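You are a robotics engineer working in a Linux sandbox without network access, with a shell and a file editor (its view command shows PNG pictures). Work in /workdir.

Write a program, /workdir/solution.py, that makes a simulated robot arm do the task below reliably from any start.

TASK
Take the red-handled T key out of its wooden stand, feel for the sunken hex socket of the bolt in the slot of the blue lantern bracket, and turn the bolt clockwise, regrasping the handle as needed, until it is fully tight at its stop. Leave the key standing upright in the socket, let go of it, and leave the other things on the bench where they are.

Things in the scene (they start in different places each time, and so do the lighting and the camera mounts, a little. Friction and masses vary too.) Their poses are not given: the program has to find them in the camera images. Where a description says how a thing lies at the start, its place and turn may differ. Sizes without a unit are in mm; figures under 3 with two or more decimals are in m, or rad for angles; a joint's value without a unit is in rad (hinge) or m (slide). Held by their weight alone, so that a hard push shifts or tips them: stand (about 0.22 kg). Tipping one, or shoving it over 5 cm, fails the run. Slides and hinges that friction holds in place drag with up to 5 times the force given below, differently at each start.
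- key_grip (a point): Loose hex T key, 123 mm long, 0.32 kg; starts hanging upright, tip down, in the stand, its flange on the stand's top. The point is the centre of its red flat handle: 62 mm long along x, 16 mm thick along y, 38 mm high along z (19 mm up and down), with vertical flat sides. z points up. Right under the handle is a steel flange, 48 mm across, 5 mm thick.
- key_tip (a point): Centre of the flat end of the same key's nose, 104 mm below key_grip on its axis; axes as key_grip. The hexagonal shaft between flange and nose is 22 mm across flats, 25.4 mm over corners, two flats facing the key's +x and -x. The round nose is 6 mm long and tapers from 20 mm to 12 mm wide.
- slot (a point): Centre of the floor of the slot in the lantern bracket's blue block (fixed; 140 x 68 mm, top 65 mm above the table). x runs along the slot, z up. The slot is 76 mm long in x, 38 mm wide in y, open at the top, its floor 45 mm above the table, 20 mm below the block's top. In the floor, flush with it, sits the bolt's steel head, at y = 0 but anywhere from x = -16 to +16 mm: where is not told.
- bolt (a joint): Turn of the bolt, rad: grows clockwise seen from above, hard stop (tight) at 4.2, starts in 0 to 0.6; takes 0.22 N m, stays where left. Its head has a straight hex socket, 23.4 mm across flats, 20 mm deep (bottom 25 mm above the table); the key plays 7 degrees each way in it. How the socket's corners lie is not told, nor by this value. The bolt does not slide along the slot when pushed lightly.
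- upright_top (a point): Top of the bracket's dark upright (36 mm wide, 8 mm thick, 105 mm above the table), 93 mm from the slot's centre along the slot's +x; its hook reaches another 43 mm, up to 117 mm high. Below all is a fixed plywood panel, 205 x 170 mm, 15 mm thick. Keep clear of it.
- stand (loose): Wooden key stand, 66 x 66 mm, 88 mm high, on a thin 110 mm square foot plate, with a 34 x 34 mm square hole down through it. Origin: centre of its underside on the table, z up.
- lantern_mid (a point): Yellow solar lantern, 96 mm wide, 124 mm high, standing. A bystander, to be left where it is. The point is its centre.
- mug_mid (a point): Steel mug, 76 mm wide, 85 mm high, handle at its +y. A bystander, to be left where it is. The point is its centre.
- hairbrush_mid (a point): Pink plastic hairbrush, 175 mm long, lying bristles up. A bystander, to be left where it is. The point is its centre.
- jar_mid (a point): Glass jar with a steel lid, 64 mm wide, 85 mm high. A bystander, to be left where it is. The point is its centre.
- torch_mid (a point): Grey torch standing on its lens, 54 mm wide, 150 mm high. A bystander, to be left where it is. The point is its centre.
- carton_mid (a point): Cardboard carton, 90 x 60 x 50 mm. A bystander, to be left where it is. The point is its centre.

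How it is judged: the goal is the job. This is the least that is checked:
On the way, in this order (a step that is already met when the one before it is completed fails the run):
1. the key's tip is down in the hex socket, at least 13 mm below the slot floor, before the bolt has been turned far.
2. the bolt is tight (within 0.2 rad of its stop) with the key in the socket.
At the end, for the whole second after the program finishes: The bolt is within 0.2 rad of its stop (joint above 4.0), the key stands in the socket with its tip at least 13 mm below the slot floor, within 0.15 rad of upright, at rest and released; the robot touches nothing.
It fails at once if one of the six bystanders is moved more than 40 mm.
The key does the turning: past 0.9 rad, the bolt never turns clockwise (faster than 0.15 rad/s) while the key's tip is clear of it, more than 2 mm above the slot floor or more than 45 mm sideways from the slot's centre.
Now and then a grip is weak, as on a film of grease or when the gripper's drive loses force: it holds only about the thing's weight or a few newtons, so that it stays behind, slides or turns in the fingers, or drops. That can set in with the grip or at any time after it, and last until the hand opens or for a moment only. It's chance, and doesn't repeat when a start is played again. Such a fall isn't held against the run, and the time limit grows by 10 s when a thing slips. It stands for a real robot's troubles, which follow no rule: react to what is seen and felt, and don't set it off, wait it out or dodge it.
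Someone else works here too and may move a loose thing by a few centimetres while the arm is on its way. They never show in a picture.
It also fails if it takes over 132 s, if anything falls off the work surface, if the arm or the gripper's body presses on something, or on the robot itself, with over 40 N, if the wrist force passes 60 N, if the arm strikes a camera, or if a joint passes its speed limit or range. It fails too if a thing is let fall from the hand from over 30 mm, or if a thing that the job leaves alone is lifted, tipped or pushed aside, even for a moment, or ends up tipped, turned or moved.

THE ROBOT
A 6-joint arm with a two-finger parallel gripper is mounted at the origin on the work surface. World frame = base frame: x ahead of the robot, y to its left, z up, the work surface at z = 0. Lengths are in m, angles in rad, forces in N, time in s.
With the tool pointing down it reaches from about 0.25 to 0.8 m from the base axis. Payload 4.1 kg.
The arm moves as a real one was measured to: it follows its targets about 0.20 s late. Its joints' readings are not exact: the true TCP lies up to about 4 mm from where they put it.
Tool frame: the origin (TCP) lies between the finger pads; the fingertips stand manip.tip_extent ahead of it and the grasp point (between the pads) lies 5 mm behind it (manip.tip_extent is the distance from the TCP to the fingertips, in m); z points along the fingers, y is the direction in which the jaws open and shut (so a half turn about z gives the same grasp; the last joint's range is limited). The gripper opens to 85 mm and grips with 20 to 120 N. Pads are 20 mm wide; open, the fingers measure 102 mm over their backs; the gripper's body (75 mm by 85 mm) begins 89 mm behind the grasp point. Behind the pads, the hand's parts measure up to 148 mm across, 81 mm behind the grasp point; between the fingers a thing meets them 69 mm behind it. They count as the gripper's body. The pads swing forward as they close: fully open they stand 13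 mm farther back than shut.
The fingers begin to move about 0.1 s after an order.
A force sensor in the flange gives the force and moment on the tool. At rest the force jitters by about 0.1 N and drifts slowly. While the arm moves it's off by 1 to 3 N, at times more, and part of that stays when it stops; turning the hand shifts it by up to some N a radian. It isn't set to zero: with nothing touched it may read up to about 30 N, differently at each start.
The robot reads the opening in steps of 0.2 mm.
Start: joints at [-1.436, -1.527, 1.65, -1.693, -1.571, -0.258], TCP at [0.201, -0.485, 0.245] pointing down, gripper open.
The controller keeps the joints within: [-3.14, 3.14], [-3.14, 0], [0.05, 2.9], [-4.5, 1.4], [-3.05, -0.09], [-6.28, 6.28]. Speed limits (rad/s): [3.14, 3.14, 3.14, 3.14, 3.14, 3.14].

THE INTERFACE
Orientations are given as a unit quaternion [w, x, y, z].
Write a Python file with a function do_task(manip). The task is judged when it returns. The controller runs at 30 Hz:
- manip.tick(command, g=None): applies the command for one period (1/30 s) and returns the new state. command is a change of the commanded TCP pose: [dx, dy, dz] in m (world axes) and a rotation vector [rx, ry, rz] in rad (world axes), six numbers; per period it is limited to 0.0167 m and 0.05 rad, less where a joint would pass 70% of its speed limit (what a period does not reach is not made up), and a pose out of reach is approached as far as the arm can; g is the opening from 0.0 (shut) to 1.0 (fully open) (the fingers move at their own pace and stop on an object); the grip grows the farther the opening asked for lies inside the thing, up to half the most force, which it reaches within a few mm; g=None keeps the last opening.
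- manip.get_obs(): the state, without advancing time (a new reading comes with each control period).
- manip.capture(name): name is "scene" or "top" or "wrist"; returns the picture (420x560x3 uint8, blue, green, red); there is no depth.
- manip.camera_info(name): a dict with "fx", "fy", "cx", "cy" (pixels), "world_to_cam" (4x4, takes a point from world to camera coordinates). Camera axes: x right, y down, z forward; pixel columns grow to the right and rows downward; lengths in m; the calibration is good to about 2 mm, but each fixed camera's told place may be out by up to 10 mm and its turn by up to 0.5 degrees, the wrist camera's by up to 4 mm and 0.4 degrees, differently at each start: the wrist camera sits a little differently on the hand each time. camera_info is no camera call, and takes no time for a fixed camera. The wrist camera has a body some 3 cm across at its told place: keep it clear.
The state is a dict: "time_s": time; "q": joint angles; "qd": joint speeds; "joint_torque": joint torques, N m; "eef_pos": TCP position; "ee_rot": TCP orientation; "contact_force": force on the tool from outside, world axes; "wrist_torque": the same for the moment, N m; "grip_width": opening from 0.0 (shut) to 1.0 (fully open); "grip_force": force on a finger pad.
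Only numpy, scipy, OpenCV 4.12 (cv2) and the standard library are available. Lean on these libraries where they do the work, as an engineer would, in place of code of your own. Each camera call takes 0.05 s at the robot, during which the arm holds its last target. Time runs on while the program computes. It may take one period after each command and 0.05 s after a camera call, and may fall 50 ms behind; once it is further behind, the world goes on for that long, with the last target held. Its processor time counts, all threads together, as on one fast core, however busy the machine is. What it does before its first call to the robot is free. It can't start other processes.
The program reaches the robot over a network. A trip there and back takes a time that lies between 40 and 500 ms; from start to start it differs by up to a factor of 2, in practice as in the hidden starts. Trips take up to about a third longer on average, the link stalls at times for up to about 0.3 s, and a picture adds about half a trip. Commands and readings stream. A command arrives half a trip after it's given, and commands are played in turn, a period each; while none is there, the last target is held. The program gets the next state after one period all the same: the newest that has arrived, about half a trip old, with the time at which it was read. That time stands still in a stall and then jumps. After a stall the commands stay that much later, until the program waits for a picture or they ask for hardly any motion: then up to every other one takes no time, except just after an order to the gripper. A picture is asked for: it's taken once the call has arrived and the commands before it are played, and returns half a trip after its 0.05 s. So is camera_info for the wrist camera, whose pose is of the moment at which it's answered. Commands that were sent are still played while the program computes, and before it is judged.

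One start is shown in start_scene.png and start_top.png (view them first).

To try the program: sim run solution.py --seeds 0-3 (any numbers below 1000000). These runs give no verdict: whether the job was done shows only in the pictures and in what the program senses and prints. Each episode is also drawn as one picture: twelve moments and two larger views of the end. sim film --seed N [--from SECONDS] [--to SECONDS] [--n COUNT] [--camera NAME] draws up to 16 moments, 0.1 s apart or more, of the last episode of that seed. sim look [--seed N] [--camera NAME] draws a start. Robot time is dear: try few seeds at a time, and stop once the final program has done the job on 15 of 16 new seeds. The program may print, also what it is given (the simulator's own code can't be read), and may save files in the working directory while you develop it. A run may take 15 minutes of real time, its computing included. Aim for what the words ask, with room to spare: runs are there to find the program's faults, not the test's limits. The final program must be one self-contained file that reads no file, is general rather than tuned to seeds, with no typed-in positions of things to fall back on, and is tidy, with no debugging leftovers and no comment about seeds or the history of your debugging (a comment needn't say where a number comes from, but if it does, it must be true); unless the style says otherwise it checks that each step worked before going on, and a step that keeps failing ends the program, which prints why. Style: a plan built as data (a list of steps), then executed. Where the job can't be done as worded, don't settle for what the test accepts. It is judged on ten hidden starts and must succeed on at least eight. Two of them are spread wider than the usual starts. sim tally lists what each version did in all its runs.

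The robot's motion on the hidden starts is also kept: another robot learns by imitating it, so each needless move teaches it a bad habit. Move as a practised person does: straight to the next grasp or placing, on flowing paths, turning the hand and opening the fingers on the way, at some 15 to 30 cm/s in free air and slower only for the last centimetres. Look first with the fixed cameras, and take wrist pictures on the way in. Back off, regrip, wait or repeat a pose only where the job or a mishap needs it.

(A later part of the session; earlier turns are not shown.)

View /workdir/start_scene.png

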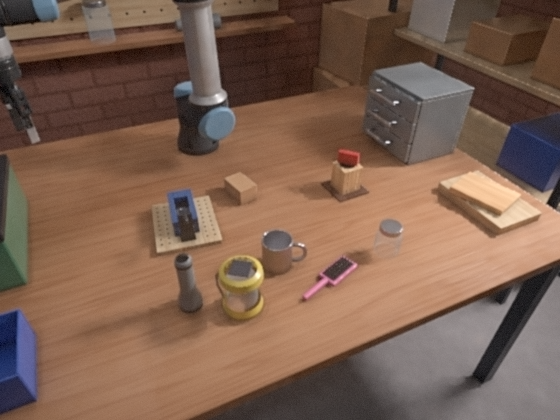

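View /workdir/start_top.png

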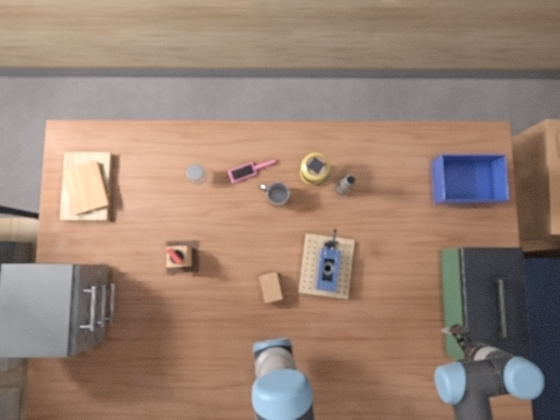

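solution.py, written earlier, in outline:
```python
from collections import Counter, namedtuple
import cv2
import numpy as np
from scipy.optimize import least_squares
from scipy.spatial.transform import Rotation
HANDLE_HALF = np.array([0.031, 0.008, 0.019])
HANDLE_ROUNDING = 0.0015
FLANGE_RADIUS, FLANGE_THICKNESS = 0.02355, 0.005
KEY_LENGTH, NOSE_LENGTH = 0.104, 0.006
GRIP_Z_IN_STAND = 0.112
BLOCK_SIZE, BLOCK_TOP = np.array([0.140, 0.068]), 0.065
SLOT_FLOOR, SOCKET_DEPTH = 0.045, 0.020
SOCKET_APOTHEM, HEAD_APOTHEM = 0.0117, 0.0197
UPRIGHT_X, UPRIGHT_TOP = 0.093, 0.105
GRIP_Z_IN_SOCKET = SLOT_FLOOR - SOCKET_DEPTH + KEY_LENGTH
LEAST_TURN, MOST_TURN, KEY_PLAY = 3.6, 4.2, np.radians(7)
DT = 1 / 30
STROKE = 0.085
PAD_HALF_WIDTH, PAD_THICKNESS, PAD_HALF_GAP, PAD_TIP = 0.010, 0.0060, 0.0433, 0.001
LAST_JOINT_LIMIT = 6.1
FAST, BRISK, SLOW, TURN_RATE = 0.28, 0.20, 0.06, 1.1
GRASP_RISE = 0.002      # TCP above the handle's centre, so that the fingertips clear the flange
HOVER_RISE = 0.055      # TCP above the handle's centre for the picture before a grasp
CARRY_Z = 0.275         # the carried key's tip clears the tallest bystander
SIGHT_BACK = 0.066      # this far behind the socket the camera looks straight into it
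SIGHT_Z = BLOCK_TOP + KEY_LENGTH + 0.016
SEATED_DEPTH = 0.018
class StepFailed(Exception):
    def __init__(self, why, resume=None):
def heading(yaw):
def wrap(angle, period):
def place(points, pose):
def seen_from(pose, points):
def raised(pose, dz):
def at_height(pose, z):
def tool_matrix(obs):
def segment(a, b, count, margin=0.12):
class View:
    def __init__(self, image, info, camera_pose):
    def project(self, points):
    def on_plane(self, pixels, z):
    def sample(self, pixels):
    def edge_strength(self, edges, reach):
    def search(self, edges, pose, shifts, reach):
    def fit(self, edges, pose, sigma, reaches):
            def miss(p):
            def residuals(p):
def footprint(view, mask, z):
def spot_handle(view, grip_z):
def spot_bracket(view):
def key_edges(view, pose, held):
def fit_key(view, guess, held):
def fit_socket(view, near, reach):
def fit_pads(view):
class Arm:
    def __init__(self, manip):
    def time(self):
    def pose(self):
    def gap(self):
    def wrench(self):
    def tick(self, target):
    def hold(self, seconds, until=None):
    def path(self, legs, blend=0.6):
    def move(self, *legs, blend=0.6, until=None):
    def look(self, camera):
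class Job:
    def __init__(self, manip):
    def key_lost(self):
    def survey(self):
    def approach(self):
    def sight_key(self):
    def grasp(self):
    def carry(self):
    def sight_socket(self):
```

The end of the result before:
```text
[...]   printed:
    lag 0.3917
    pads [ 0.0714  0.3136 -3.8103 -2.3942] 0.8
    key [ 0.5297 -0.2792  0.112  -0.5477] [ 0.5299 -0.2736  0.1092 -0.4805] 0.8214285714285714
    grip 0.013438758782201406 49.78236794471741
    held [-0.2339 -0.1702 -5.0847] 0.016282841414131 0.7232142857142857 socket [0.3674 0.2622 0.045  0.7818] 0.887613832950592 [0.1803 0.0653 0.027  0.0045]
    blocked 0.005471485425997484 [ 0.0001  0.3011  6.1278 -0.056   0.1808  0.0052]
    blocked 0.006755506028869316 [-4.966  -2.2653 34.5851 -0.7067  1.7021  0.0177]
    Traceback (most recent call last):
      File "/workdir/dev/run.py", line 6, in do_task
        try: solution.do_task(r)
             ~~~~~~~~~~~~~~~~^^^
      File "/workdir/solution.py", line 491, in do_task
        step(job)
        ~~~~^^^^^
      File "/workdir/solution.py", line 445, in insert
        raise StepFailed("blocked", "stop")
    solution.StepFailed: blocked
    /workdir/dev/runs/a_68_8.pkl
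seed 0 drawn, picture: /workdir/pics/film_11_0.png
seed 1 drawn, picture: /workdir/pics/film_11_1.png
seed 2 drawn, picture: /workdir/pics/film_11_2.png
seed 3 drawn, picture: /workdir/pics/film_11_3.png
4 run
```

```bash
cd /workdir; cat > dev/exp1.py <<'E'
import sys,traceback
sys.path[:0]=['/workdir','/workdir/dev']
import solution as S,rec,numpy as np
def feel(self):
    arm=self.arm;arm.lag=2*(arm.lag-.25)+.25
    arm.move((self.hand_for(-0.030), 0.15), (self.hand_for(0.0035), S.SLOW), blend=0.5);arm.hold(1)
    base=arm.target.copy();c=np.zeros(2)
    for k in range(2):
        u=S.heading(base[3]+k*np.pi/2);hit=[]
        for sg in(1,-1):
            arm.hold(.7);z=arm.wrench;rows=[]
            def stop():
                d=arm.wrench-z;rows.append(np.r_[(arm.pose-base)[:2]@u*1e3,d[:2]@u,np.array([-d[4],d[3]])@u]);return abs(rows[-1][2])>.35
            arm.move((base+np.r_[sg*.007*u,0,0],.002),blend=.1,until=stop);arm.hold(.7,until=lambda:stop() and False)
            r=np.array(rows);m=np.abs(r[:,2])>.12;p=np.polyfit(r[m,2],r[m,0],1);hit.append(p[1])
            print('axis',k,sg,'wall',p[1].round(2),'Nm/mm',(1/p[0]).round(2),'end',r[-5:].mean(0),'L',np.polyfit(r[:,1],r[:,2],1)[0].round(3))
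            arm.move((base,.02),blend=.2)
        off=(np.mean(hit))*1e-3+self.sag[:2]@u;c[k]=off;base[:2]+=off*u;self.socket[:2]+=off*u
        arm.move((base,.02),blend=.2)
    print('CENTRE',c*1e3)
    arm.hold(.7);zero=arm.wrench
    if arm.move((self.hand_for(0.022), 0.0015/arm.lag), blend=0.2, until=lambda: (arm.wrench - zero)[2] > 6):
        print("blocked", self.depth(), arm.wrench - zero)
        if self.depth()<.013: raise RuntimeError
    arm.move((self.hand_for(S.SEATED_DEPTH), S.SLOW), blend=0.2);self.zero=zero
S.PLAN[6]=feel
def do_task(m):
    r=rec.Rec(m)
    try: S.do_task(r)
    except Exception: traceback.print_exc(file=sys.stdout)
    r.save('b')
E
sim run dev/exp1.py --seeds 0-3
```

```text
seed 0: ran (52.43 s, 0.12 s of it while the program computed)
  peaks (forces smoothed over 0.04 s; joint_speed as a share of its limit): {'wrist_N': 23.01, 'joint_speed': 0.43}
  printed:
    lag 0.375
    pads [ -1.6694   0.9411  -1.0265 -13.2034] 0.74
    key [ 0.4111  0.3431  0.112  -1.9185] [0.408  0.3421 0.1121 1.2362] 0.8392857142857143
    grip 0.012813700234192038 61.812336444854736
    held [-0.0053 -0.2381 -2.5247] -0.0013374644988038975 0.6517857142857143 socket [ 0.417  -0.1479  0.045   0.8025] 0.8969728350639343 [ 0.1603 -0.0882  0.1035  0.0632]
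    axis 0 1 wall 3.22 Nm/mm -0.56 end [ 4.5967 -2.0798 -0.7642] L 0.308
    axis 0 -1 wall -2.81 Nm/mm -0.44 end [-4.3251  1.7598  0.6768] L 0.341
    axis 1 1 wall 1.82 Nm/mm -0.73 end [ 3.262  -2.9999 -1.0487] L 0.337
    axis 1 -1 wall -4.95 Nm/mm -0.58 end [-6.2852  2.2312  0.773 ] L 0.319
    CENTRE [ 0.3388 -1.435 ]
    blocked 0.01928564889279763 [-0.8922 -0.2296  6.0822  0.1554  0.3108  0.001 ]
    turned 4.803888888888887 4.679724463260701 0.3952938300489733 0.8056777984676103
    (array([ 0.4149, -0.1492,  0.1295,  0.1058]), np.float64(0.75))
    /workdir/dev/runs/b_76_240.pkl
seed 1: ran (26.28 s, 0.06 s of it while the program computed)
  peaks (forces smoothed over 0.04 s; joint_speed as a share of its limit): {'wrist_N': 39.25, 'joint_speed': 0.18}
  printed:
    lag 0.4083
    pads [-1.5706 -2.3488 -2.656  -3.0671] 0.68
    key [ 0.5404 -0.2321  0.112  -0.1778] [ 0.5496 -0.2502  0.1089 -0.1709] 0.6964285714285714
    grip 0.012813700234192038 62.24931836128235
    held [-0.9877  0.0365 -8.7628] 0.006425916721263997 0.7321428571428571 socket [ 0.4206  0.0979  0.045  -0.1044] 0.86527419090271 [ 0.1696 -0.0199  0.0889 -0.0463]
    axis 0 1 wall 0.57 Nm/mm -0.55 end [ 2.0479 -2.367  -0.6722] L 0.334
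    axis 0 -1 wall 0.74 Nm/mm -0.68 end [-0.6537  2.1506  0.9487] L 0.425
    axis 1 1 wall 0.0 Nm/mm -0.9 end [ 1.2029 -3.0555 -1.0943] L 0.343
    axis 1 -1 wall 0.03 Nm/mm -0.95 end [-1.1526  3.059   1.1201] L 0.353
    CENTRE [0.8258 0.0109]
    blocked 0.0026004850387427985 [-1.3406  0.5407  6.1972  0.1047  0.3261 -0.0035]
    Traceback (most recent call last):
      File "/workdir/dev/exp1.py", line 29, in do_task
        try: S.do_task(r)
             ~~~~~~~~~^^^
      File "/workdir/solution.py", line 491, in do_task
        step(job)
        ~~~~^^^^^
      File "/workdir/dev/exp1.py", line 24, in feel
        if self.depth()<.013: raise RuntimeError
                              ^^^^^^^^^^^^^^^^^^
    RuntimeError
    /workdir/dev/runs/b_21_62.pkl
seed 2: ran (10.06 s, 0.07 s of it while the program computed)
  peaks (forces smoothed over 0.04 s; joint_speed as a share of its limit): {'wrist_N': 6.4, 'joint_speed': 0.24}
  printed:
    lag 0.5083
    pads [-2.8526  0.8622 -1.8025 -3.9384] 0.8
    key [ 0.4987  0.176   0.112  -1.1318] [ 0.495   0.1737  0.1072 -1.0717] 0.7946428571428571
    grip 0.012813700234192038 62.56013530216481
    Traceback (most recent call last):
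      File "/workdir/dev/exp1.py", line 29, in do_task
        try: S.do_task(r)
             ~~~~~~~~~^^^
      File "/workdir/solution.py", line 491, in do_task
        step(job)
        ~~~~^^^^^
      File "/workdir/solution.py", line 407, in carry
        raise StepFailed("lost", "stop")
    solution.StepFailed: lost
    /workdir/dev/runs/b_6_206.pkl
seed 3: ran (49.15 s, 0.12 s of it while the program computed)
  peaks (forces smoothed over 0.04 s; joint_speed as a share of its limit): {'wrist_N': 23.18, 'joint_speed': 0.35}
  printed:
    lag 0.3917
    pads [ 0.0714  0.3136 -3.8103 -2.3942] 0.8
    key [ 0.5297 -0.2792  0.112  -0.5477] [ 0.5299 -0.2736  0.1092 -0.4805] 0.8214285714285714
    grip 0.013438758782201406 49.782224893569946
    held [-0.1364 -0.1583 -4.9175] 0.015079704442829578 0.7142857142857143 socket [0.3675 0.2621 0.045  0.7813] 0.888464093208313 [0.1606 0.081  0.0421 0.0165]
    axis 0 1 wall 2.6 Nm/mm -0.52 end [ 4.1696 -2.0586 -0.8332] L 0.391
    axis 0 -1 wall -3.26 Nm/mm -0.44 end [-4.8461  1.6197  0.704 ] L 0.408
    axis 1 1 wall 1.52 Nm/mm -0.71 end [ 2.8878 -1.8501 -0.9764] L 0.399
    axis 1 -1 wall -5.3 Nm/mm -0.58 end [-6.7171  2.1833  0.8353] L 0.305
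    CENTRE [-0.1964 -1.7697]
    blocked 0.019343086899017647 [-0.2682 -0.5849  6.8088 -0.1991  0.3621  0.0013]
    turned 4.023836395450569 3.8994766447990035 0.8716680074783831 0.36187006370473845
    (array([ 0.367 ,  0.2606,  0.1293, -0.8238]), np.float64(0.8571428571428571))
    /workdir/dev/runs/b_68_8.pkl
seed 0 drawn, picture: /workdir/pics/film_15_0.png
seed 1 drawn, picture: /workdir/pics/film_15_1.png
seed 2 drawn, picture: /workdir/pics/film_15_2.png
seed 3 drawn, picture: /workdir/pics/film_15_3.png
4 run
```

View /workdir/pics/film_15_2.png

```bash
cd /workdir; cat > dev/show.py <<'E'
import pickle,sys,numpy as np
from scipy.spatial.transform import Rotation as R
np.set_printoptions(precision=2,suppress=True,linewidth=200)
d=pickle.load(open('dev/runs/%s.pkl'%sys.argv[1],'rb'));print(d['marks']);M=dict(d['marks'][::-1]);M['end']=len(d['log'])
f=lambda s:M[s] if s in M else int(s)
def yaw(o):
    m=R.from_quat(o['ee_rot'],scalar_first=True).as_matrix();return np.arctan2(m[1,0],m[0,0])
for i in range(f(sys.argv[2]),min(f(sys.argv[3]),M['end']),int(sys.argv[4])):
    c,g,o=d['log'][i];print(i,'%.2f'%o['time_s'],'cmd',(c[:3]+d['o0']['eef_pos'])*1e3,'%.3f'%(c[5]+yaw(d['o0'])),'at',o['eef_pos']*1e3,'%.3f'%yaw(o),g,'%.1f %.1f'%(o['grip_width']*85,o['grip_force']),o['contact_force'],o['wrist_torque'])
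E
python3 dev/show.py b_6_206 carry end 3; python3 dev/show.py b_21_62 carry feel 4;  python3 dev/show.py b_76_240 tighten release 5; python3 dev/show.py b_68_8 tighten release 5
```

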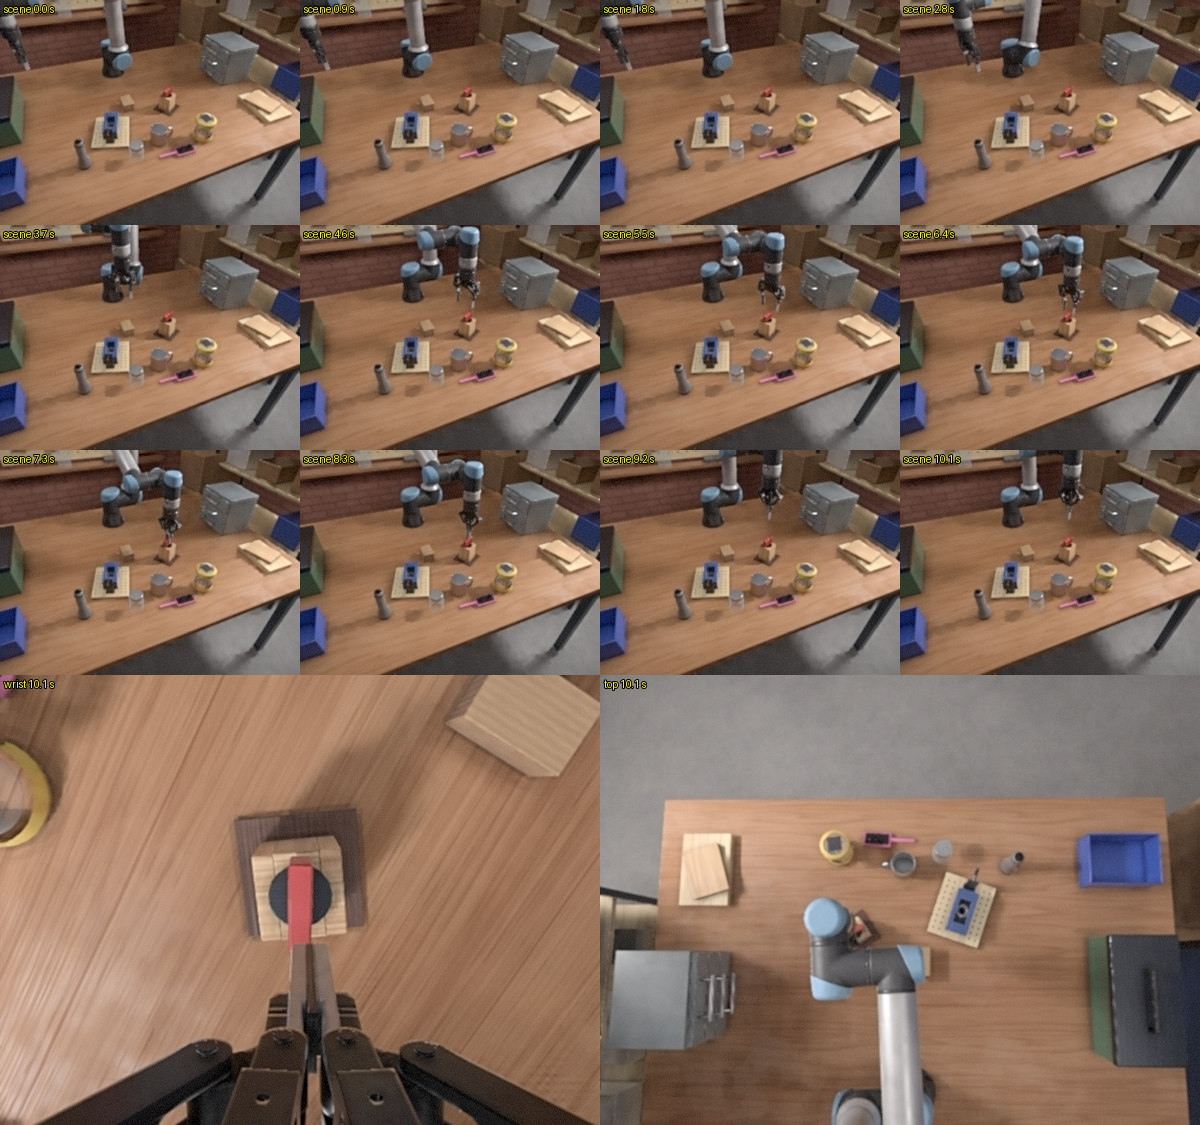

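```text
[('survey', 0), ('approach', 0), ('sight_key', 103), ('grasp', 109), ('carry', 161)]
161 7.22 cmd [494.98 173.69 114.  ] -1.072 at [495.15 173.7  114.45] -1.072 0.0 12.8 61.9 [ -2.34  -5.12 -14.94] [0.11 0.1  0.06]
164 7.32 cmd [494.98 173.69 114.36] -1.072 at [495.19 173.71 114.47] -1.072 0.0 12.8 62.0 [ -2.97  -5.24 -14.08] [0.1  0.2  0.06]
167 7.43 cmd [494.98 173.69 117.17] -1.072 at [495.18 173.72 114.43] -1.072 0.0 12.8 61.3 [ -1.99  -5.21 -14.87] [0.11 0.02 0.1 ]
170 7.54 cmd [494.98 173.69 125.11] -1.072 at [495.12 173.73 114.26] -1.072 0.0 14.5 28.1 [ -1.35  -4.83 -17.57] [ 0.18 -0.23  0.06]
173 7.64 cmd [494.98 173.69 139.11] -1.072 at [495.15 173.69 114.26] -1.072 0.0 14.5 28.1 [ -1.07  -4.8  -17.35] [ 0.18 -0.24  0.06]
176 7.74 cmd [494.98 173.69 157.45] -1.072 at [495.13 173.72 114.26] -1.072 0.0 14.5 28.1 [ -1.52  -4.81 -17.34] [ 0.18 -0.23  0.07]
179 7.81 cmd [494.98 173.69 177.33] -1.072 at [495.13 173.72 114.3 ] -1.072 0.0 14.5 28.0 [ -0.72  -4.83 -19.02] [ 0.21 -0.42  0.06]
182 7.91 cmd [494.98 173.69 197.33] -1.072 at [494.89 173.67 114.59] -1.072 0.0 14.5 27.4 [ -0.84  -4.98 -23.02] [ 0.21 -0.41  0.07]
185 8.01 cmd [494.98 173.69 217.33] -1.072 at [494.77 173.65 117.17] -1.072 0.0 14.5 25.7 [  0.04  -5.   -22.67] [ 0.24 -0.42  0.08]
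188 8.09 cmd [495.03 173.23 237.01] -1.071 at [494.8  173.68 122.48] -1.072 0.0 14.5 22.6 [ -0.51  -4.66 -22.01] [ 0.24 -0.41  0.07]
191 8.18 cmd [495.35 169.56 254.38] -1.068 at [494.86 173.63 132.26] -1.072 0.0 13.8 28.4 [ -0.58  -6.01 -23.07] [ 0.15 -0.28  0.07]
[('survey', 0), ('approach', 0), ('sight_key', 71), ('grasp', 77), ('carry', 129), ('sight_socket', 230), ('feel', 236)]
129 5.58 cmd [ 549.56 -250.17  114.  ] -0.171 at [ 549.71 -250.28  114.51] -0.171 0.0 12.8 62.5 [ 3.61 -8.23 -0.39] [ 0.23  0.31 -0.08]
133 5.72 cmd [ 549.56 -250.17  114.88] -0.171 at [ 549.73 -250.25  114.51] -0.171 0.0 12.8 62.5 [ 3.24 -7.88  0.18] [ 0.31  0.4  -0.08]
137 5.84 cmd [ 549.56 -250.17  121.78] -0.171 at [ 549.73 -250.27  114.49] -0.171 0.0 12.8 62.5 [ 3.58 -8.1   0.2 ] [ 0.31  0.41 -0.08]
141 5.98 cmd [ 549.56 -250.17  139.11] -0.171 at [ 549.76 -250.29  114.55] -0.171 0.0 12.8 62.5 [ 3.1  -7.9   0.27] [ 0.31  0.42 -0.08]
145 6.12 cmd [ 549.56 -250.17  164.02] -0.171 at [ 549.69 -250.27  114.6 ] -0.171 0.0 12.8 62.0 [ 4.84 -8.53 -4.38] [ 0.01 -0.05 -0.09]
149 6.23 cmd [ 549.56 -250.17  190.67] -0.171 at [ 549.37 -250.02  115.44] -0.171 0.0 12.8 61.6 [ 4.23 -7.91 -9.44] [ 0.02  0.07 -0.09]
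153 6.38 cmd [ 549.56 -250.17  217.33] -0.171 at [ 549.32 -249.99  123.75] -0.171 0.0 12.8 61.6 [  3.88  -8.4  -10.13] [ 0.    0.07 -0.1 ]
157 6.51 cmd [ 549.01 -249.19  243.2 ] -0.171 at [ 549.45 -250.08  139.11] -0.171 0.0 12.8 61.6 [ 5.09 -8.98 -9.72] [ 0.    0.07 -0.09]
161 6.66 cmd [ 544.48 -241.17  263.28] -0.171 at [ 549.73 -250.27  165.05] -0.171 0.0 12.8 61.6 [ 3.84 -9.08 -9.56] [-0.01  0.06 -0.09]
165 6.78 cmd [ 532.81 -220.53  273.01] -0.170 at [ 549.87 -250.36  187.55] -0.171 0.0 12.8 61.6 [ 3.95 -7.98 -9.63] [ 0.01  0.07 -0.09]
169 6.92 cmd [ 515.79 -190.4   274.97] -0.169 at [ 549.86 -250.23  215.46] -0.171 0.0 12.2 66.0 [ 3.46 -7.92 -9.81] [ 0.    0.06 -0.09]
173 7.03 cmd [ 497.45 -157.94  275.  ] -0.168 at [ 548.89 -248.63  237.36] -0.171 0.0 12.2 66.0 [ 5.09 -9.12 -9.1 ] [-0.08  0.03 -0.09]
177 7.19 cmd [ 479.08 -125.44  275.  ] -0.167 at [ 542.57 -237.54  260.08] -0.171 0.0 12.2 66.0 [ 4.64 -9.32 -8.61] [-0.17 -0.03 -0.1 ]
181 7.28 cmd [460.71 -92.94 275.  ] -0.166 at [ 535.15 -224.29  267.79] -0.170 0.0 12.2 66.0 [  5.08 -10.85  -8.8 ] [-0.13 -0.01 -0.09]
185 7.44 cmd [442.35 -60.43 275.  ] -0.165 at [ 517.24 -192.09  273.6 ] -0.169 0.0 12.2 66.0 [ 4.3  -8.34 -7.91] [-0.04  0.04 -0.09]
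189 7.58 cmd [423.98 -27.93 275.  ] -0.164 at [ 499.76 -160.8   274.94] -0.168 0.0 12.2 66.0 [ 4.14 -9.06 -8.73] [-0.01  0.05 -0.09]
193 7.70 cmd [405.61   4.57 275.  ] -0.163 at [ 482.79 -130.57  275.28] -0.167 0.0 12.2 66.0 [ 4.4  -9.58 -8.37] [ 0.01  0.07 -0.09]
197 7.84 cmd [387.25  37.08 275.  ] -0.162 at [463.82 -96.85 275.37] -0.166 0.0 12.2 66.0 [ 3.68 -7.19 -8.23] [ 0.02  0.08 -0.09]
201 7.99 cmd [369.07  69.24 274.72] -0.161 at [444.89 -63.43 275.28] -0.165 0.0 12.2 66.0 [ 4.32 -8.38 -7.32] [-0.03  0.05 -0.09]
205 8.12 cmd [353.59  96.63 270.53] -0.160 at [428.6  -34.37 275.25] -0.164 0.0 12.2 66.0 [ 4.72 -8.28 -8.52] [-0.01  0.06 -0.11]
209 8.25 cmd [344.71 112.36 256.76] -0.160 at [410.61  -2.31 275.19] -0.163 0.0 12.2 66.0 [ 3.27 -8.43 -9.01] [-0.    0.07 -0.09]
213 8.37 cmd [342.2  116.79 233.77] -0.160 at [394.71  26.04 275.16] -0.163 0.0 12.2 66.0 [ 3.81 -8.5  -7.78] [ 0.01  0.06 -0.1 ]
217 8.50 cmd [342.06 117.03 209.27] -0.160 at [376.72  57.99 274.64] -0.162 0.0 12.2 66.0 [ 4.75 -8.27 -9.09] [ 0.05  0.1  -0.09]
221 8.62 cmd [342.06 117.03 192.36] -0.160 at [362.59  82.77 271.77] -0.161 0.0 12.2 66.0 [ 4.25 -6.94 -9.3 ] [ 0.14  0.16 -0.1 ]
225 8.79 cmd [342.06 117.03 185.8 ] -0.160 at [348.52 106.81 256.78] -0.159 0.0 12.2 66.0 [ 4.45 -7.64 -8.26] [ 0.16  0.16 -0.1 ]
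229 8.93 cmd [342.06 117.03 185.  ] -0.160 at [344.28 113.97 236.29] -0.159 0.0 12.2 66.0 [ 3.48 -7.81 -9.26] [ 0.08  0.11 -0.1 ]
233 8.98 cmd [342.06 117.03 185.  ] -0.160 at [343.49 115.3  226.3 ] -0.159 0.0 12.2 66.0 [ 4.3  -8.39 -9.1 ] [ 0.05  0.09 -0.1 ]
[('survey', 0), ('approach', 0), ('sight_key', 117), ('grasp', 123), ('carry', 169), ('sight_socket', 273), ('feel', 279), ('tighten', 1102), ('release', 1427)]
1102 38.24 cmd [ 416.08 -148.63  133.1 ] -1.281 at [ 416.41 -148.93  131.56] -1.279 0.0 12.8 63.0 [ 5.39 15.23 -7.81] [1.13 1.14 0.12]
1107 38.40 cmd [ 416.08 -148.64  133.1 ] -1.326 at [ 416.59 -149.06  131.46] -1.279 0.0 12.8 63.7 [ 4.08 16.21 -0.95] [1.46 1.64 0.13]
1112 38.59 cmd [ 416.08 -148.66  133.1 ] -1.426 at [ 416.16 -148.67  131.71] -1.279 0.0 12.8 61.3 [  8.22  14.24 -24.63] [0.66 0.12 0.14]
1117 38.75 cmd [ 416.08 -148.7   133.1 ] -1.581 at [ 415.91 -148.51  132.4 ] -1.288 0.0 12.8 61.0 [  8.84  14.54 -28.16] [ 0.5  -0.07  0.15]
1122 38.92 cmd [ 416.08 -148.74  133.1 ] -1.764 at [ 415.91 -148.5   132.75] -1.338 0.0 12.8 61.0 [  9.22  14.3  -27.79] [ 0.52 -0.08  0.15]
1127 39.03 cmd [ 416.07 -148.78  133.1 ] -1.948 at [ 415.92 -148.52  132.81] -1.398 0.0 12.8 61.0 [  9.34  13.74 -28.31] [ 0.51 -0.09  0.14]
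1132 39.23 cmd [ 416.05 -148.82  133.1 ] -2.131 at [ 415.94 -148.53  132.84] -1.565 0.0 12.8 61.8 [  9.83  14.03 -28.45] [ 0.48 -0.25  0.97]
1137 39.39 cmd [ 416.02 -148.86  133.1 ] -2.314 at [ 415.98 -148.57  132.85] -1.730 0.0 12.8 61.9 [ 12.2   12.37 -27.8 ] [ 0.46 -0.45  1.  ]
1142 39.58 cmd [ 415.99 -148.89  133.1 ] -2.498 at [ 416.   -148.59  132.85] -1.939 0.0 12.8 61.8 [ 13.39  10.8  -28.59] [ 0.4  -0.66  0.99]
1147 39.76 cmd [ 415.95 -148.91  133.1 ] -2.681 at [ 416.   -148.67  132.88] -2.131 0.0 12.8 61.8 [ 14.38   8.45 -28.66] [ 0.34 -0.83  1.  ]
1152 39.89 cmd [ 415.91 -148.92  133.1 ] -2.864 at [ 415.99 -148.68  132.87] -2.278 0.0 12.8 61.8 [ 15.73   7.33 -28.76] [ 0.26 -0.94  1.  ]
1157 40.08 cmd [ 415.86 -148.93  133.1 ] -3.048 at [ 415.97 -148.77  132.89] -2.480 0.0 12.8 61.8 [ 14.75   6.28 -29.75] [ 0.16 -1.05  0.99]
1162 40.27 cmd [ 415.82 -148.93  133.1 ] -3.231 at [ 415.96 -148.8   132.89] -2.690 0.0 12.8 61.7 [ 15.35   4.68 -29.37] [ 0.01 -1.17  0.99]
1167 40.42 cmd [ 415.78 -148.92  133.1 ] -3.414 at [ 415.91 -148.85  132.9 ] -2.865 0.0 12.8 61.7 [ 15.38   2.74 -30.05] [-0.1  -1.23  0.96]
1172 40.57 cmd [ 415.74 -148.9   133.1 ] -3.598 at [ 415.87 -148.88  132.89] -3.020 0.0 12.8 61.7 [ 15.77   1.19 -30.29] [-0.2  -1.29  0.95]
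1177 40.74 cmd [ 415.7  -148.88  133.1 ] -3.781 at [ 415.82 -148.9   132.88] 3.070 0.0 12.8 61.7 [ 14.77  -0.7  -29.79] [-0.33 -1.32  0.94]
1182 40.89 cmd [ 415.67 -148.85  133.1 ] -3.964 at [ 415.81 -148.9   132.91] 2.905 0.0 12.8 61.7 [ 13.6   -1.63 -30.15] [-0.46 -1.33  0.93]
1187 41.08 cmd [ 415.64 -148.81  133.1 ] -4.148 at [ 415.75 -148.92  132.9 ] 2.704 0.0 12.8 61.7 [ 12.39  -3.33 -30.33] [-0.6  -1.34  0.91]
1192 41.26 cmd [ 415.62 -148.78  133.1 ] -4.331 at [ 415.7  -148.93  132.92] 2.502 0.0 12.8 61.7 [ 11.34  -4.29 -29.99] [-0.75 -1.3   0.89]
1197 41.43 cmd [ 415.61 -148.73  133.1 ] -4.514 at [ 415.67 -148.9   132.9 ] 2.309 0.0 12.8 61.6 [  9.97  -4.5  -31.67] [-0.87 -1.25  0.87]
1202 41.58 cmd [ 415.61 -148.7   133.1 ] -4.673 at [ 415.64 -148.87  132.9 ] 2.144 0.0 12.8 61.6 [  8.25  -5.75 -30.68] [-0.98 -1.2   0.89]
1207 41.73 cmd [ 415.61 -148.67  133.1 ] -4.789 at [ 415.6  -148.84  132.88] 1.979 0.0 12.8 61.6 [  6.31  -5.26 -30.54] [-1.06 -1.12  0.86]
1212 41.92 cmd [ 415.61 -148.65  133.1 ] -4.864 at [ 415.58 -148.84  132.9 ] 1.773 0.0 12.8 61.6 [  4.81  -5.83 -30.1 ] [-1.18 -1.    0.85]
1217 42.09 cmd [ 415.61 -148.64  133.1 ] -4.907 at [ 415.57 -148.89  132.93] 1.619 0.0 12.8 61.6 [  3.29  -4.37 -30.85] [-1.23 -0.9   0.84]
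1222 42.26 cmd [ 415.62 -148.63  133.1 ] -4.947 at [ 415.53 -148.85  132.9 ] 1.504 0.0 12.8 61.6 [  2.36  -3.78 -30.18] [-1.27 -0.78  0.83]
1227 42.41 cmd [ 415.62 -148.62  133.1 ] -4.987 at [ 415.53 -148.83  132.91] 1.434 0.0 12.8 61.6 [  1.61  -3.43 -30.63] [-1.28 -0.72  0.81]
1232 42.58 cmd [ 415.62 -148.61  133.1 ] -5.027 at [ 415.52 -148.81  132.91] 1.384 0.0 12.8 61.5 [  0.72  -3.5  -30.11] [-1.3  -0.66  0.82]
1237 42.75 cmd [ 415.63 -148.6   133.1 ] -5.067 at [ 415.52 -148.82  132.89] 1.339 0.0 12.8 61.5 [  0.73  -2.82 -30.61] [-1.31 -0.63  0.8 ]
1242 42.93 cmd [ 415.63 -148.59  133.1 ] -5.107 at [ 415.52 -148.79  132.9 ] 1.295 0.0 12.8 61.5 [  0.14  -2.51 -30.31] [-1.32 -0.58  0.82]
1247 43.09 cmd [ 415.63 -148.59  133.1 ] -5.147 at [ 415.5  -148.78  132.89] 1.257 0.0 12.8 61.6 [  0.06  -2.8  -29.76] [-1.32 -0.53  0.8 ]
1252 43.27 cmd [ 415.64 -148.58  133.1 ] -5.187 at [ 415.49 -148.8   132.89] 1.215 0.0 12.8 61.5 [ -0.09  -2.05 -30.1 ] [-1.31 -0.51  0.8 ]
1257 43.43 cmd [ 415.64 -148.57  133.1 ] -5.227 at [ 415.52 -148.78  132.91] 1.175 0.0 12.8 61.6 [ -0.57  -1.66 -30.18] [-1.31 -0.45  0.81]
1262 43.58 cmd [ 415.65 -148.56  133.1 ] -5.267 at [ 415.52 -148.8   132.93] 1.139 0.0 12.8 61.6 [ -0.77  -1.72 -30.31] [-1.31 -0.43  0.8 ]
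1267 43.77 cmd [ 415.65 -148.55  133.1 ] -5.307 at [ 415.49 -148.77  132.89] 1.095 0.0 12.8 61.6 [ -1.26  -1.5  -29.57] [-1.3  -0.36  0.82]
1272 43.88 cmd [ 415.66 -148.55  133.1 ] -5.347 at [ 415.49 -148.76  132.88] 1.069 0.0 12.8 61.6 [ -0.72  -1.64 -30.04] [-1.32 -0.35  0.79]
1277 44.03 cmd [ 415.66 -148.54  133.1 ] -5.387 at [ 415.5  -148.75  132.88] 1.031 0.0 12.8 61.6 [ -1.3   -1.78 -29.51] [-1.32 -0.31  0.81]
1282 44.23 cmd [ 415.67 -148.53  133.1 ] -5.427 at [ 415.48 -148.73  132.89] 0.984 0.0 12.8 61.6 [ -1.45  -0.53 -29.84] [-1.3  -0.26  0.81]
1287 44.42 cmd [ 415.68 -148.52  133.1 ] -5.467 at [ 415.47 -148.75  132.86] 0.939 0.0 12.8 61.6 [ -2.33   0.49 -29.8 ] [-1.28 -0.22  0.81]
1292 44.59 cmd [ 415.68 -148.52  133.1 ] -5.507 at [ 415.49 -148.73  132.9 ] 0.899 0.0 12.8 61.6 [ -1.41   0.04 -28.96] [-1.27 -0.17  0.81]
1297 44.75 cmd [ 415.69 -148.51  133.1 ] -5.547 at [ 415.49 -148.71  132.87] 0.861 0.0 12.8 61.6 [ -2.92   0.69 -30.38] [-1.26 -0.13  0.81]
1302 44.92 cmd [ 415.7  -148.51  133.1 ] -5.587 at [ 415.49 -148.7   132.9 ] 0.821 0.0 12.8 61.6 [ -2.3    1.57 -29.73] [-1.25 -0.11  0.8 ]
1307 45.07 cmd [ 415.71 -148.5   133.1 ] -5.627 at [ 415.49 -148.7   132.88] 0.785 0.0 12.8 61.6 [ -2.28   0.82 -29.53] [-1.25 -0.06  0.8 ]
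1312 45.23 cmd [ 415.71 -148.49  133.1 ] -5.667 at [ 415.51 -148.69  132.89] 0.747 0.0 12.8 61.7 [ -2.31   0.79 -29.3 ] [-1.23 -0.04  0.81]
1317 45.43 cmd [ 415.72 -148.49  133.1 ] -5.707 at [ 415.49 -148.69  132.87] 0.697 0.0 12.8 61.7 [ -3.19   1.33 -29.73] [-1.19  0.02  0.81]
1322 45.56 cmd [ 415.73 -148.48  133.1 ] -5.747 at [ 415.51 -148.7   132.9 ] 0.667 0.0 12.8 61.7 [ -3.22   1.67 -29.25] [-1.17  0.06  0.8 ]
1327 45.72 cmd [ 415.74 -148.48  133.1 ] -5.787 at [ 415.51 -148.63  132.88] 0.629 0.0 12.8 62.0 [ -2.69   3.46 -29.02] [-1.15  0.07  0.93]
1332 45.92 cmd [ 415.75 -148.48  133.1 ] -5.827 at [ 415.54 -148.68  132.9 ] 0.582 0.0 12.8 63.2 [ -2.84   3.8  -29.17] [-1.16  0.07  1.14]
1337 46.10 cmd [ 415.76 -148.47  133.1 ] -5.867 at [ 415.55 -148.67  132.92] 0.539 0.0 12.8 64.4 [ -3.42   3.2  -28.45] [-1.17  0.12  1.29]
1342 46.26 cmd [ 415.76 -148.47  133.1 ] -5.907 at [ 415.57 -148.65  132.93] 0.501 0.0 12.8 63.7 [ -2.88   3.57 -28.57] [-1.13  0.17  1.21]
1347 46.42 cmd [ 415.77 -148.46  133.1 ] -5.947 at [ 415.55 -148.63  132.92] 0.463 0.0 12.8 62.7 [ -3.46   4.58 -29.13] [-1.08  0.24  1.05]
1352 46.59 cmd [ 415.78 -148.46  133.1 ] -5.987 at [ 415.53 -148.64  132.9 ] 0.421 0.0 12.8 61.7 [ -2.72   4.66 -27.45] [-0.96  0.29  0.78]
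1357 46.74 cmd [ 415.79 -148.46  133.1 ] -6.027 at [ 415.54 -148.65  132.94] 0.384 0.0 12.8 61.2 [ -4.07   5.34 -27.18] [-0.75  0.43 -0.43]
1362 46.92 cmd [ 415.8  -148.46  133.1 ] -6.067 at [ 415.54 -148.65  132.93] 0.340 0.0 12.8 61.2 [ -3.29   6.47 -27.07] [-0.78  0.37  0.44]
1367 47.07 cmd [ 415.8  -148.46  133.1 ] -6.083 at [ 415.53 -148.63  132.93] 0.305 0.0 12.8 61.7 [ -4.11   6.78 -26.95] [-0.63  0.56 -0.78]
1372 47.27 cmd [ 415.8  -148.46  133.1 ] -6.083 at [ 415.56 -148.61  132.93] 0.258 0.0 12.8 61.1 [ -3.55   7.27 -26.99] [-0.62  0.49 -0.04]
1377 47.42 cmd [ 415.8  -148.46  133.1 ] -6.083 at [ 415.53 -148.64  132.93] 0.223 0.0 12.8 61.6 [ -2.86   7.49 -26.78] [-0.59  0.55 -0.71]
1382 47.59 cmd [ 415.8  -148.46  133.1 ] -6.083 at [ 415.54 -148.63  132.93] 0.205 0.0 12.8 61.2 [ -3.08   7.23 -27.2 ] [-0.59  0.5  -0.33]
1387 47.76 cmd [ 415.8  -148.46  133.1 ] -6.083 at [ 415.55 -148.6   132.89] 0.201 0.0 12.8 61.1 [ -3.02   7.31 -27.29] [-0.61  0.51 -0.23]
1392 47.92 cmd [ 415.8  -148.46  133.1 ] -6.083 at [ 415.56 -148.61  132.94] 0.200 0.0 12.8 61.1 [ -2.93   7.13 -27.64] [-0.61  0.5  -0.22]
1397 48.08 cmd [ 415.8  -148.46  133.1 ] -6.072 at [ 415.54 -148.61  132.92] 0.200 0.0 12.8 61.1 [ -3.06   7.16 -27.53] [-0.61  0.49 -0.21]
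1402 48.27 cmd [ 415.77 -148.47  133.1 ] -5.933 at [ 415.54 -148.6   132.9 ] 0.200 0.0 12.8 61.1 [ -3.3    7.4  -27.17] [-0.6   0.5  -0.22]
1407 48.37 cmd [ 415.76 -148.47  133.1 ] -5.909 at [ 415.55 -148.62  132.93] 0.200 0.0 12.8 61.1 [ -3.09   7.4  -27.42] [-0.61  0.49 -0.27]
1412 48.60 cmd [ 415.76 -148.47  133.1 ] -5.909 at [ 415.51 -148.67  132.92] 0.286 0.0 12.8 61.7 [ -3.41   6.1  -27.08] [-0.64  0.53 -0.79]
1417 48.74 cmd [ 415.76 -148.47  133.1 ] -5.909 at [ 415.48 -148.68  132.91] 0.346 0.0 12.8 61.7 [ -3.12   6.28 -27.17] [-0.7   0.47 -0.79]
1422 48.91 cmd [ 415.76 -148.47  133.1 ] -5.909 at [ 415.5  -148.71  132.94] 0.368 0.0 12.8 61.7 [ -3.3    5.89 -27.23] [-0.74  0.47 -0.78]
[('survey', 0), ('approach', 0), ('sight_key', 68), ('grasp', 74), ('carry', 123), ('sight_socket', 243), ('feel', 249), ('tighten', 1089), ('release', 1320)]
1089 38.04 cmd [367.17 260.67 133.04] -0.255 at [367.6  260.78 131.53] -0.253 0.0 12.8 63.5 [ 2.72 -1.05 15.84] [-0.55  0.99  0.01]
1094 38.22 cmd [367.17 260.66 133.04] -0.300 at [367.82 260.84 131.43] -0.253 0.0 12.8 64.2 [ 1.43 -2.05 22.66] [-0.79  1.48  0.01]
1099 38.36 cmd [367.18 260.64 133.04] -0.400 at [367.69 260.84 131.51] -0.253 0.0 12.8 63.5 [ 1.85 -1.34 15.71] [-0.56  1.23  0.02]
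1104 38.55 cmd [367.2  260.61 133.04] -0.555 at [366.98 260.64 132.2 ] -0.257 0.0 12.8 61.6 [ 5.65 -0.29 -2.13] [-0.   -0.07  0.01]
1109 38.71 cmd [367.2  260.58 133.04] -0.738 at [367.01 260.62 132.68] -0.289 0.0 12.8 61.6 [ 5.97  0.27 -2.81] [ 0.02 -0.08  0.03]
1114 38.88 cmd [367.2  260.54 133.04] -0.922 at [367.   260.6  132.81] -0.372 0.0 12.8 61.6 [ 4.69  0.04 -2.38] [-0.01 -0.09  0.03]
1119 39.06 cmd [367.2  260.5  133.04] -1.105 at [366.99 260.59 132.81] -0.523 0.0 12.8 61.6 [ 6.43  0.66 -1.82] [ 0.01 -0.16  0.36]
1124 39.22 cmd [367.19 260.46 133.04] -1.288 at [367.   260.56 132.81] -0.687 0.0 12.8 61.6 [ 7.06  0.64 -3.18] [ 0.05 -0.21  0.38]
1129 39.36 cmd [367.17 260.43 133.04] -1.472 at [367.02 260.54 132.83] -0.841 0.0 12.8 61.6 [ 6.98  0.99 -3.14] [ 0.07 -0.25  0.39]
1134 39.54 cmd [367.14 260.4  133.04] -1.655 at [367.01 260.5  132.81] -1.042 0.0 12.8 61.6 [ 7.02  0.21 -3.14] [ 0.08 -0.3   0.38]
1139 39.72 cmd [367.11 260.38 133.04] -1.838 at [367.04 260.44 132.81] -1.234 0.0 12.8 61.6 [ 6.5  -0.55 -3.6 ] [ 0.09 -0.35  0.39]
1144 39.88 cmd [367.08 260.36 133.04] -2.022 at [367.02 260.41 132.83] -1.417 0.0 12.8 61.6 [ 6.73 -0.01 -3.57] [ 0.06 -0.39  0.39]
1149 40.02 cmd [367.04 260.35 133.04] -2.205 at [367.   260.38 132.81] -1.573 0.0 12.8 61.6 [ 7.44 -0.51 -3.48] [ 0.07 -0.43  0.39]
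1154 40.18 cmd [367.01 260.34 133.04] -2.388 at [366.97 260.35 132.8 ] -1.747 0.0 12.8 61.5 [ 7.97 -1.27 -3.73] [ 0.05 -0.46  0.39]
1159 40.38 cmd [366.97 260.34 133.04] -2.572 at [366.96 260.33 132.84] -1.958 0.0 12.8 61.5 [ 8.17 -1.41 -3.84] [ 0.02 -0.49  0.39]
1164 40.54 cmd [366.93 260.35 133.04] -2.755 at [366.93 260.3  132.82] -2.142 0.0 12.8 61.5 [ 7.77 -1.42 -3.3 ] [ 0.01 -0.49  0.39]
1169 40.69 cmd [366.89 260.37 133.04] -2.938 at [366.91 260.31 132.86] -2.307 0.0 12.8 61.5 [ 7.21 -1.8  -3.35] [-0.   -0.48  0.38]
1174 40.88 cmd [366.86 260.39 133.04] -3.122 at [366.87 260.31 132.86] -2.508 0.0 12.8 61.5 [ 8.34 -1.91 -2.34] [-0.02 -0.49  0.37]
1179 41.02 cmd [366.84 260.42 133.04] -3.305 at [366.83 260.3  132.83] -2.673 0.0 12.8 61.6 [ 8.01 -2.14 -2.89] [-0.02 -0.49  0.37]
1184 41.20 cmd [366.81 260.45 133.04] -3.488 at [366.81 260.32 132.82] -2.866 0.0 12.8 61.6 [ 8.72 -2.86 -3.2 ] [-0.03 -0.5   0.36]
1189 41.35 cmd [366.8  260.48 133.04] -3.647 at [366.8  260.31 132.83] -3.031 0.0 12.8 61.6 [ 8.53 -3.89 -3.09] [-0.04 -0.5   0.36]
1194 41.52 cmd [366.79 260.5  133.04] -3.763 at [366.75 260.33 132.84] 3.069 0.0 12.8 61.6 [ 6.7  -3.34 -3.76] [-0.08 -0.49  0.34]
1199 41.72 cmd [366.79 260.52 133.04] -3.838 at [366.7  260.38 132.84] 2.850 0.0 12.8 61.6 [ 6.48 -3.69 -4.43] [-0.1  -0.5   0.34]
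1204 41.88 cmd [366.79 260.53 133.04] -3.879 at [366.72 260.37 132.83] 2.687 0.0 12.8 61.6 [ 6.37 -4.37 -3.19] [-0.14 -0.5   0.32]
1209 42.05 cmd [366.79 260.53 133.04] -3.917 at [366.68 260.41 132.81] 2.560 0.0 12.8 61.6 [ 6.18 -3.85 -3.62] [-0.16 -0.49  0.3 ]
1214 42.19 cmd [366.79 260.54 133.04] -3.954 at [366.7  260.42 132.84] 2.483 0.0 12.8 61.6 [ 6.02 -3.76 -3.62] [-0.17 -0.48  0.3 ]
1219 42.38 cmd [366.79 260.55 133.04] -3.992 at [366.71 260.4  132.84] 2.422 0.0 12.8 61.6 [ 6.   -2.87 -3.13] [-0.17 -0.49  0.29]
1224 42.53 cmd [366.79 260.56 133.04] -4.029 at [366.68 260.4  132.82] 2.382 0.0 12.8 61.6 [ 6.59 -3.47 -2.86] [-0.16 -0.48  0.28]
1229 42.72 cmd [366.79 260.56 133.04] -4.067 at [366.69 260.43 132.83] 2.340 0.0 12.8 61.6 [ 5.57 -3.6  -3.35] [-0.18 -0.47  0.29]
1234 42.88 cmd [366.79 260.57 133.04] -4.104 at [366.68 260.45 132.84] 2.303 0.0 12.8 61.6 [ 6.23 -3.57 -3.78] [-0.2  -0.47  0.29]
1239 43.06 cmd [366.79 260.58 133.04] -4.142 at [366.69 260.44 132.85] 2.263 0.0 12.8 61.6 [ 5.77 -3.33 -3.88] [-0.2  -0.47  0.28]
1244 43.23 cmd [366.79 260.59 133.04] -4.179 at [366.7  260.43 132.83] 2.226 0.0 12.8 61.6 [ 6.33 -3.44 -2.58] [-0.2  -0.46  0.29]
1249 43.38 cmd [366.79 260.6  133.04] -4.217 at [366.68 260.45 132.83] 2.192 0.0 12.8 61.8 [ 5.3  -3.67 -3.22] [-0.22 -0.43  0.52]
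1254 43.54 cmd [366.79 260.6  133.04] -4.254 at [366.67 260.5  132.84] 2.155 0.0 12.8 62.3 [ 6.1  -2.79 -2.79] [-0.22 -0.45  0.77]
1259 43.72 cmd [366.8  260.61 133.04] -4.277 at [366.68 260.51 132.86] 2.116 0.0 12.8 63.0 [ 5.13 -3.09 -3.06] [-0.23 -0.47  0.99]
1264 43.89 cmd [366.8  260.61 133.04] -4.277 at [366.7  260.53 132.87] 2.077 0.0 12.8 63.5 [ 5.62 -2.89 -2.93] [-0.22 -0.47  1.11]
1269 44.01 cmd [366.8  260.61 133.04] -4.277 at [366.69 260.56 132.88] 2.051 0.0 12.8 63.9 [ 5.63 -3.11 -2.87] [-0.22 -0.48  1.16]
1274 44.21 cmd [366.8  260.61 133.04] -4.277 at [366.68 260.56 132.88] 2.017 0.0 12.8 64.9 [ 5.5  -3.1  -2.93] [-0.24 -0.48  1.3 ]
1279 44.38 cmd [366.8  260.61 133.04] -4.277 at [366.71 260.5  132.86] 2.009 0.0 12.8 61.8 [ 5.65 -3.01 -2.72] [-0.25 -0.4   0.48]
1284 44.56 cmd [366.8  260.61 133.04] -4.277 at [366.72 260.49 132.88] 2.007 0.0 12.8 61.8 [ 5.47 -3.08 -2.85] [-0.25 -0.4   0.48]
1289 44.71 cmd [366.8  260.61 133.04] -4.275 at [366.7  260.5  132.86] 2.007 0.0 12.8 61.8 [ 5.59 -3.36 -2.8 ] [-0.25 -0.4   0.51]
1294 44.89 cmd [366.79 260.58 133.04] -4.152 at [366.69 260.5  132.87] 2.007 0.0 12.8 61.8 [ 5.45 -3.2  -2.82] [-0.25 -0.4   0.51]
1299 45.03 cmd [366.79 260.57 133.04] -4.102 at [366.7  260.51 132.88] 2.007 0.0 12.8 61.8 [ 5.39 -2.83 -2.59] [-0.25 -0.4   0.49]
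1304 45.18 cmd [366.79 260.57 133.04] -4.102 at [366.71 260.47 132.86] 2.026 0.0 12.8 61.6 [ 5.65 -3.18 -2.86] [-0.26 -0.36  0.11]
1309 45.33 cmd [366.79 260.57 133.04] -4.102 at [366.7  260.47 132.87] 2.100 0.0 12.8 61.6 [ 5.43 -3.26 -2.58] [-0.27 -0.36  0.19]
1314 45.55 cmd [366.79 260.57 133.04] -4.102 at [366.7  260.47 132.88] 2.169 0.0 12.8 61.6 [ 5.65 -3.61 -2.71] [-0.26 -0.36  0.21]
1319 45.67 cmd [366.79 260.57 133.04] -4.102 at [366.69 260.46 132.86] 2.178 0.0 12.8 61.6 [ 5.34 -3.57 -2.92] [-0.26 -0.38  0.12]
```

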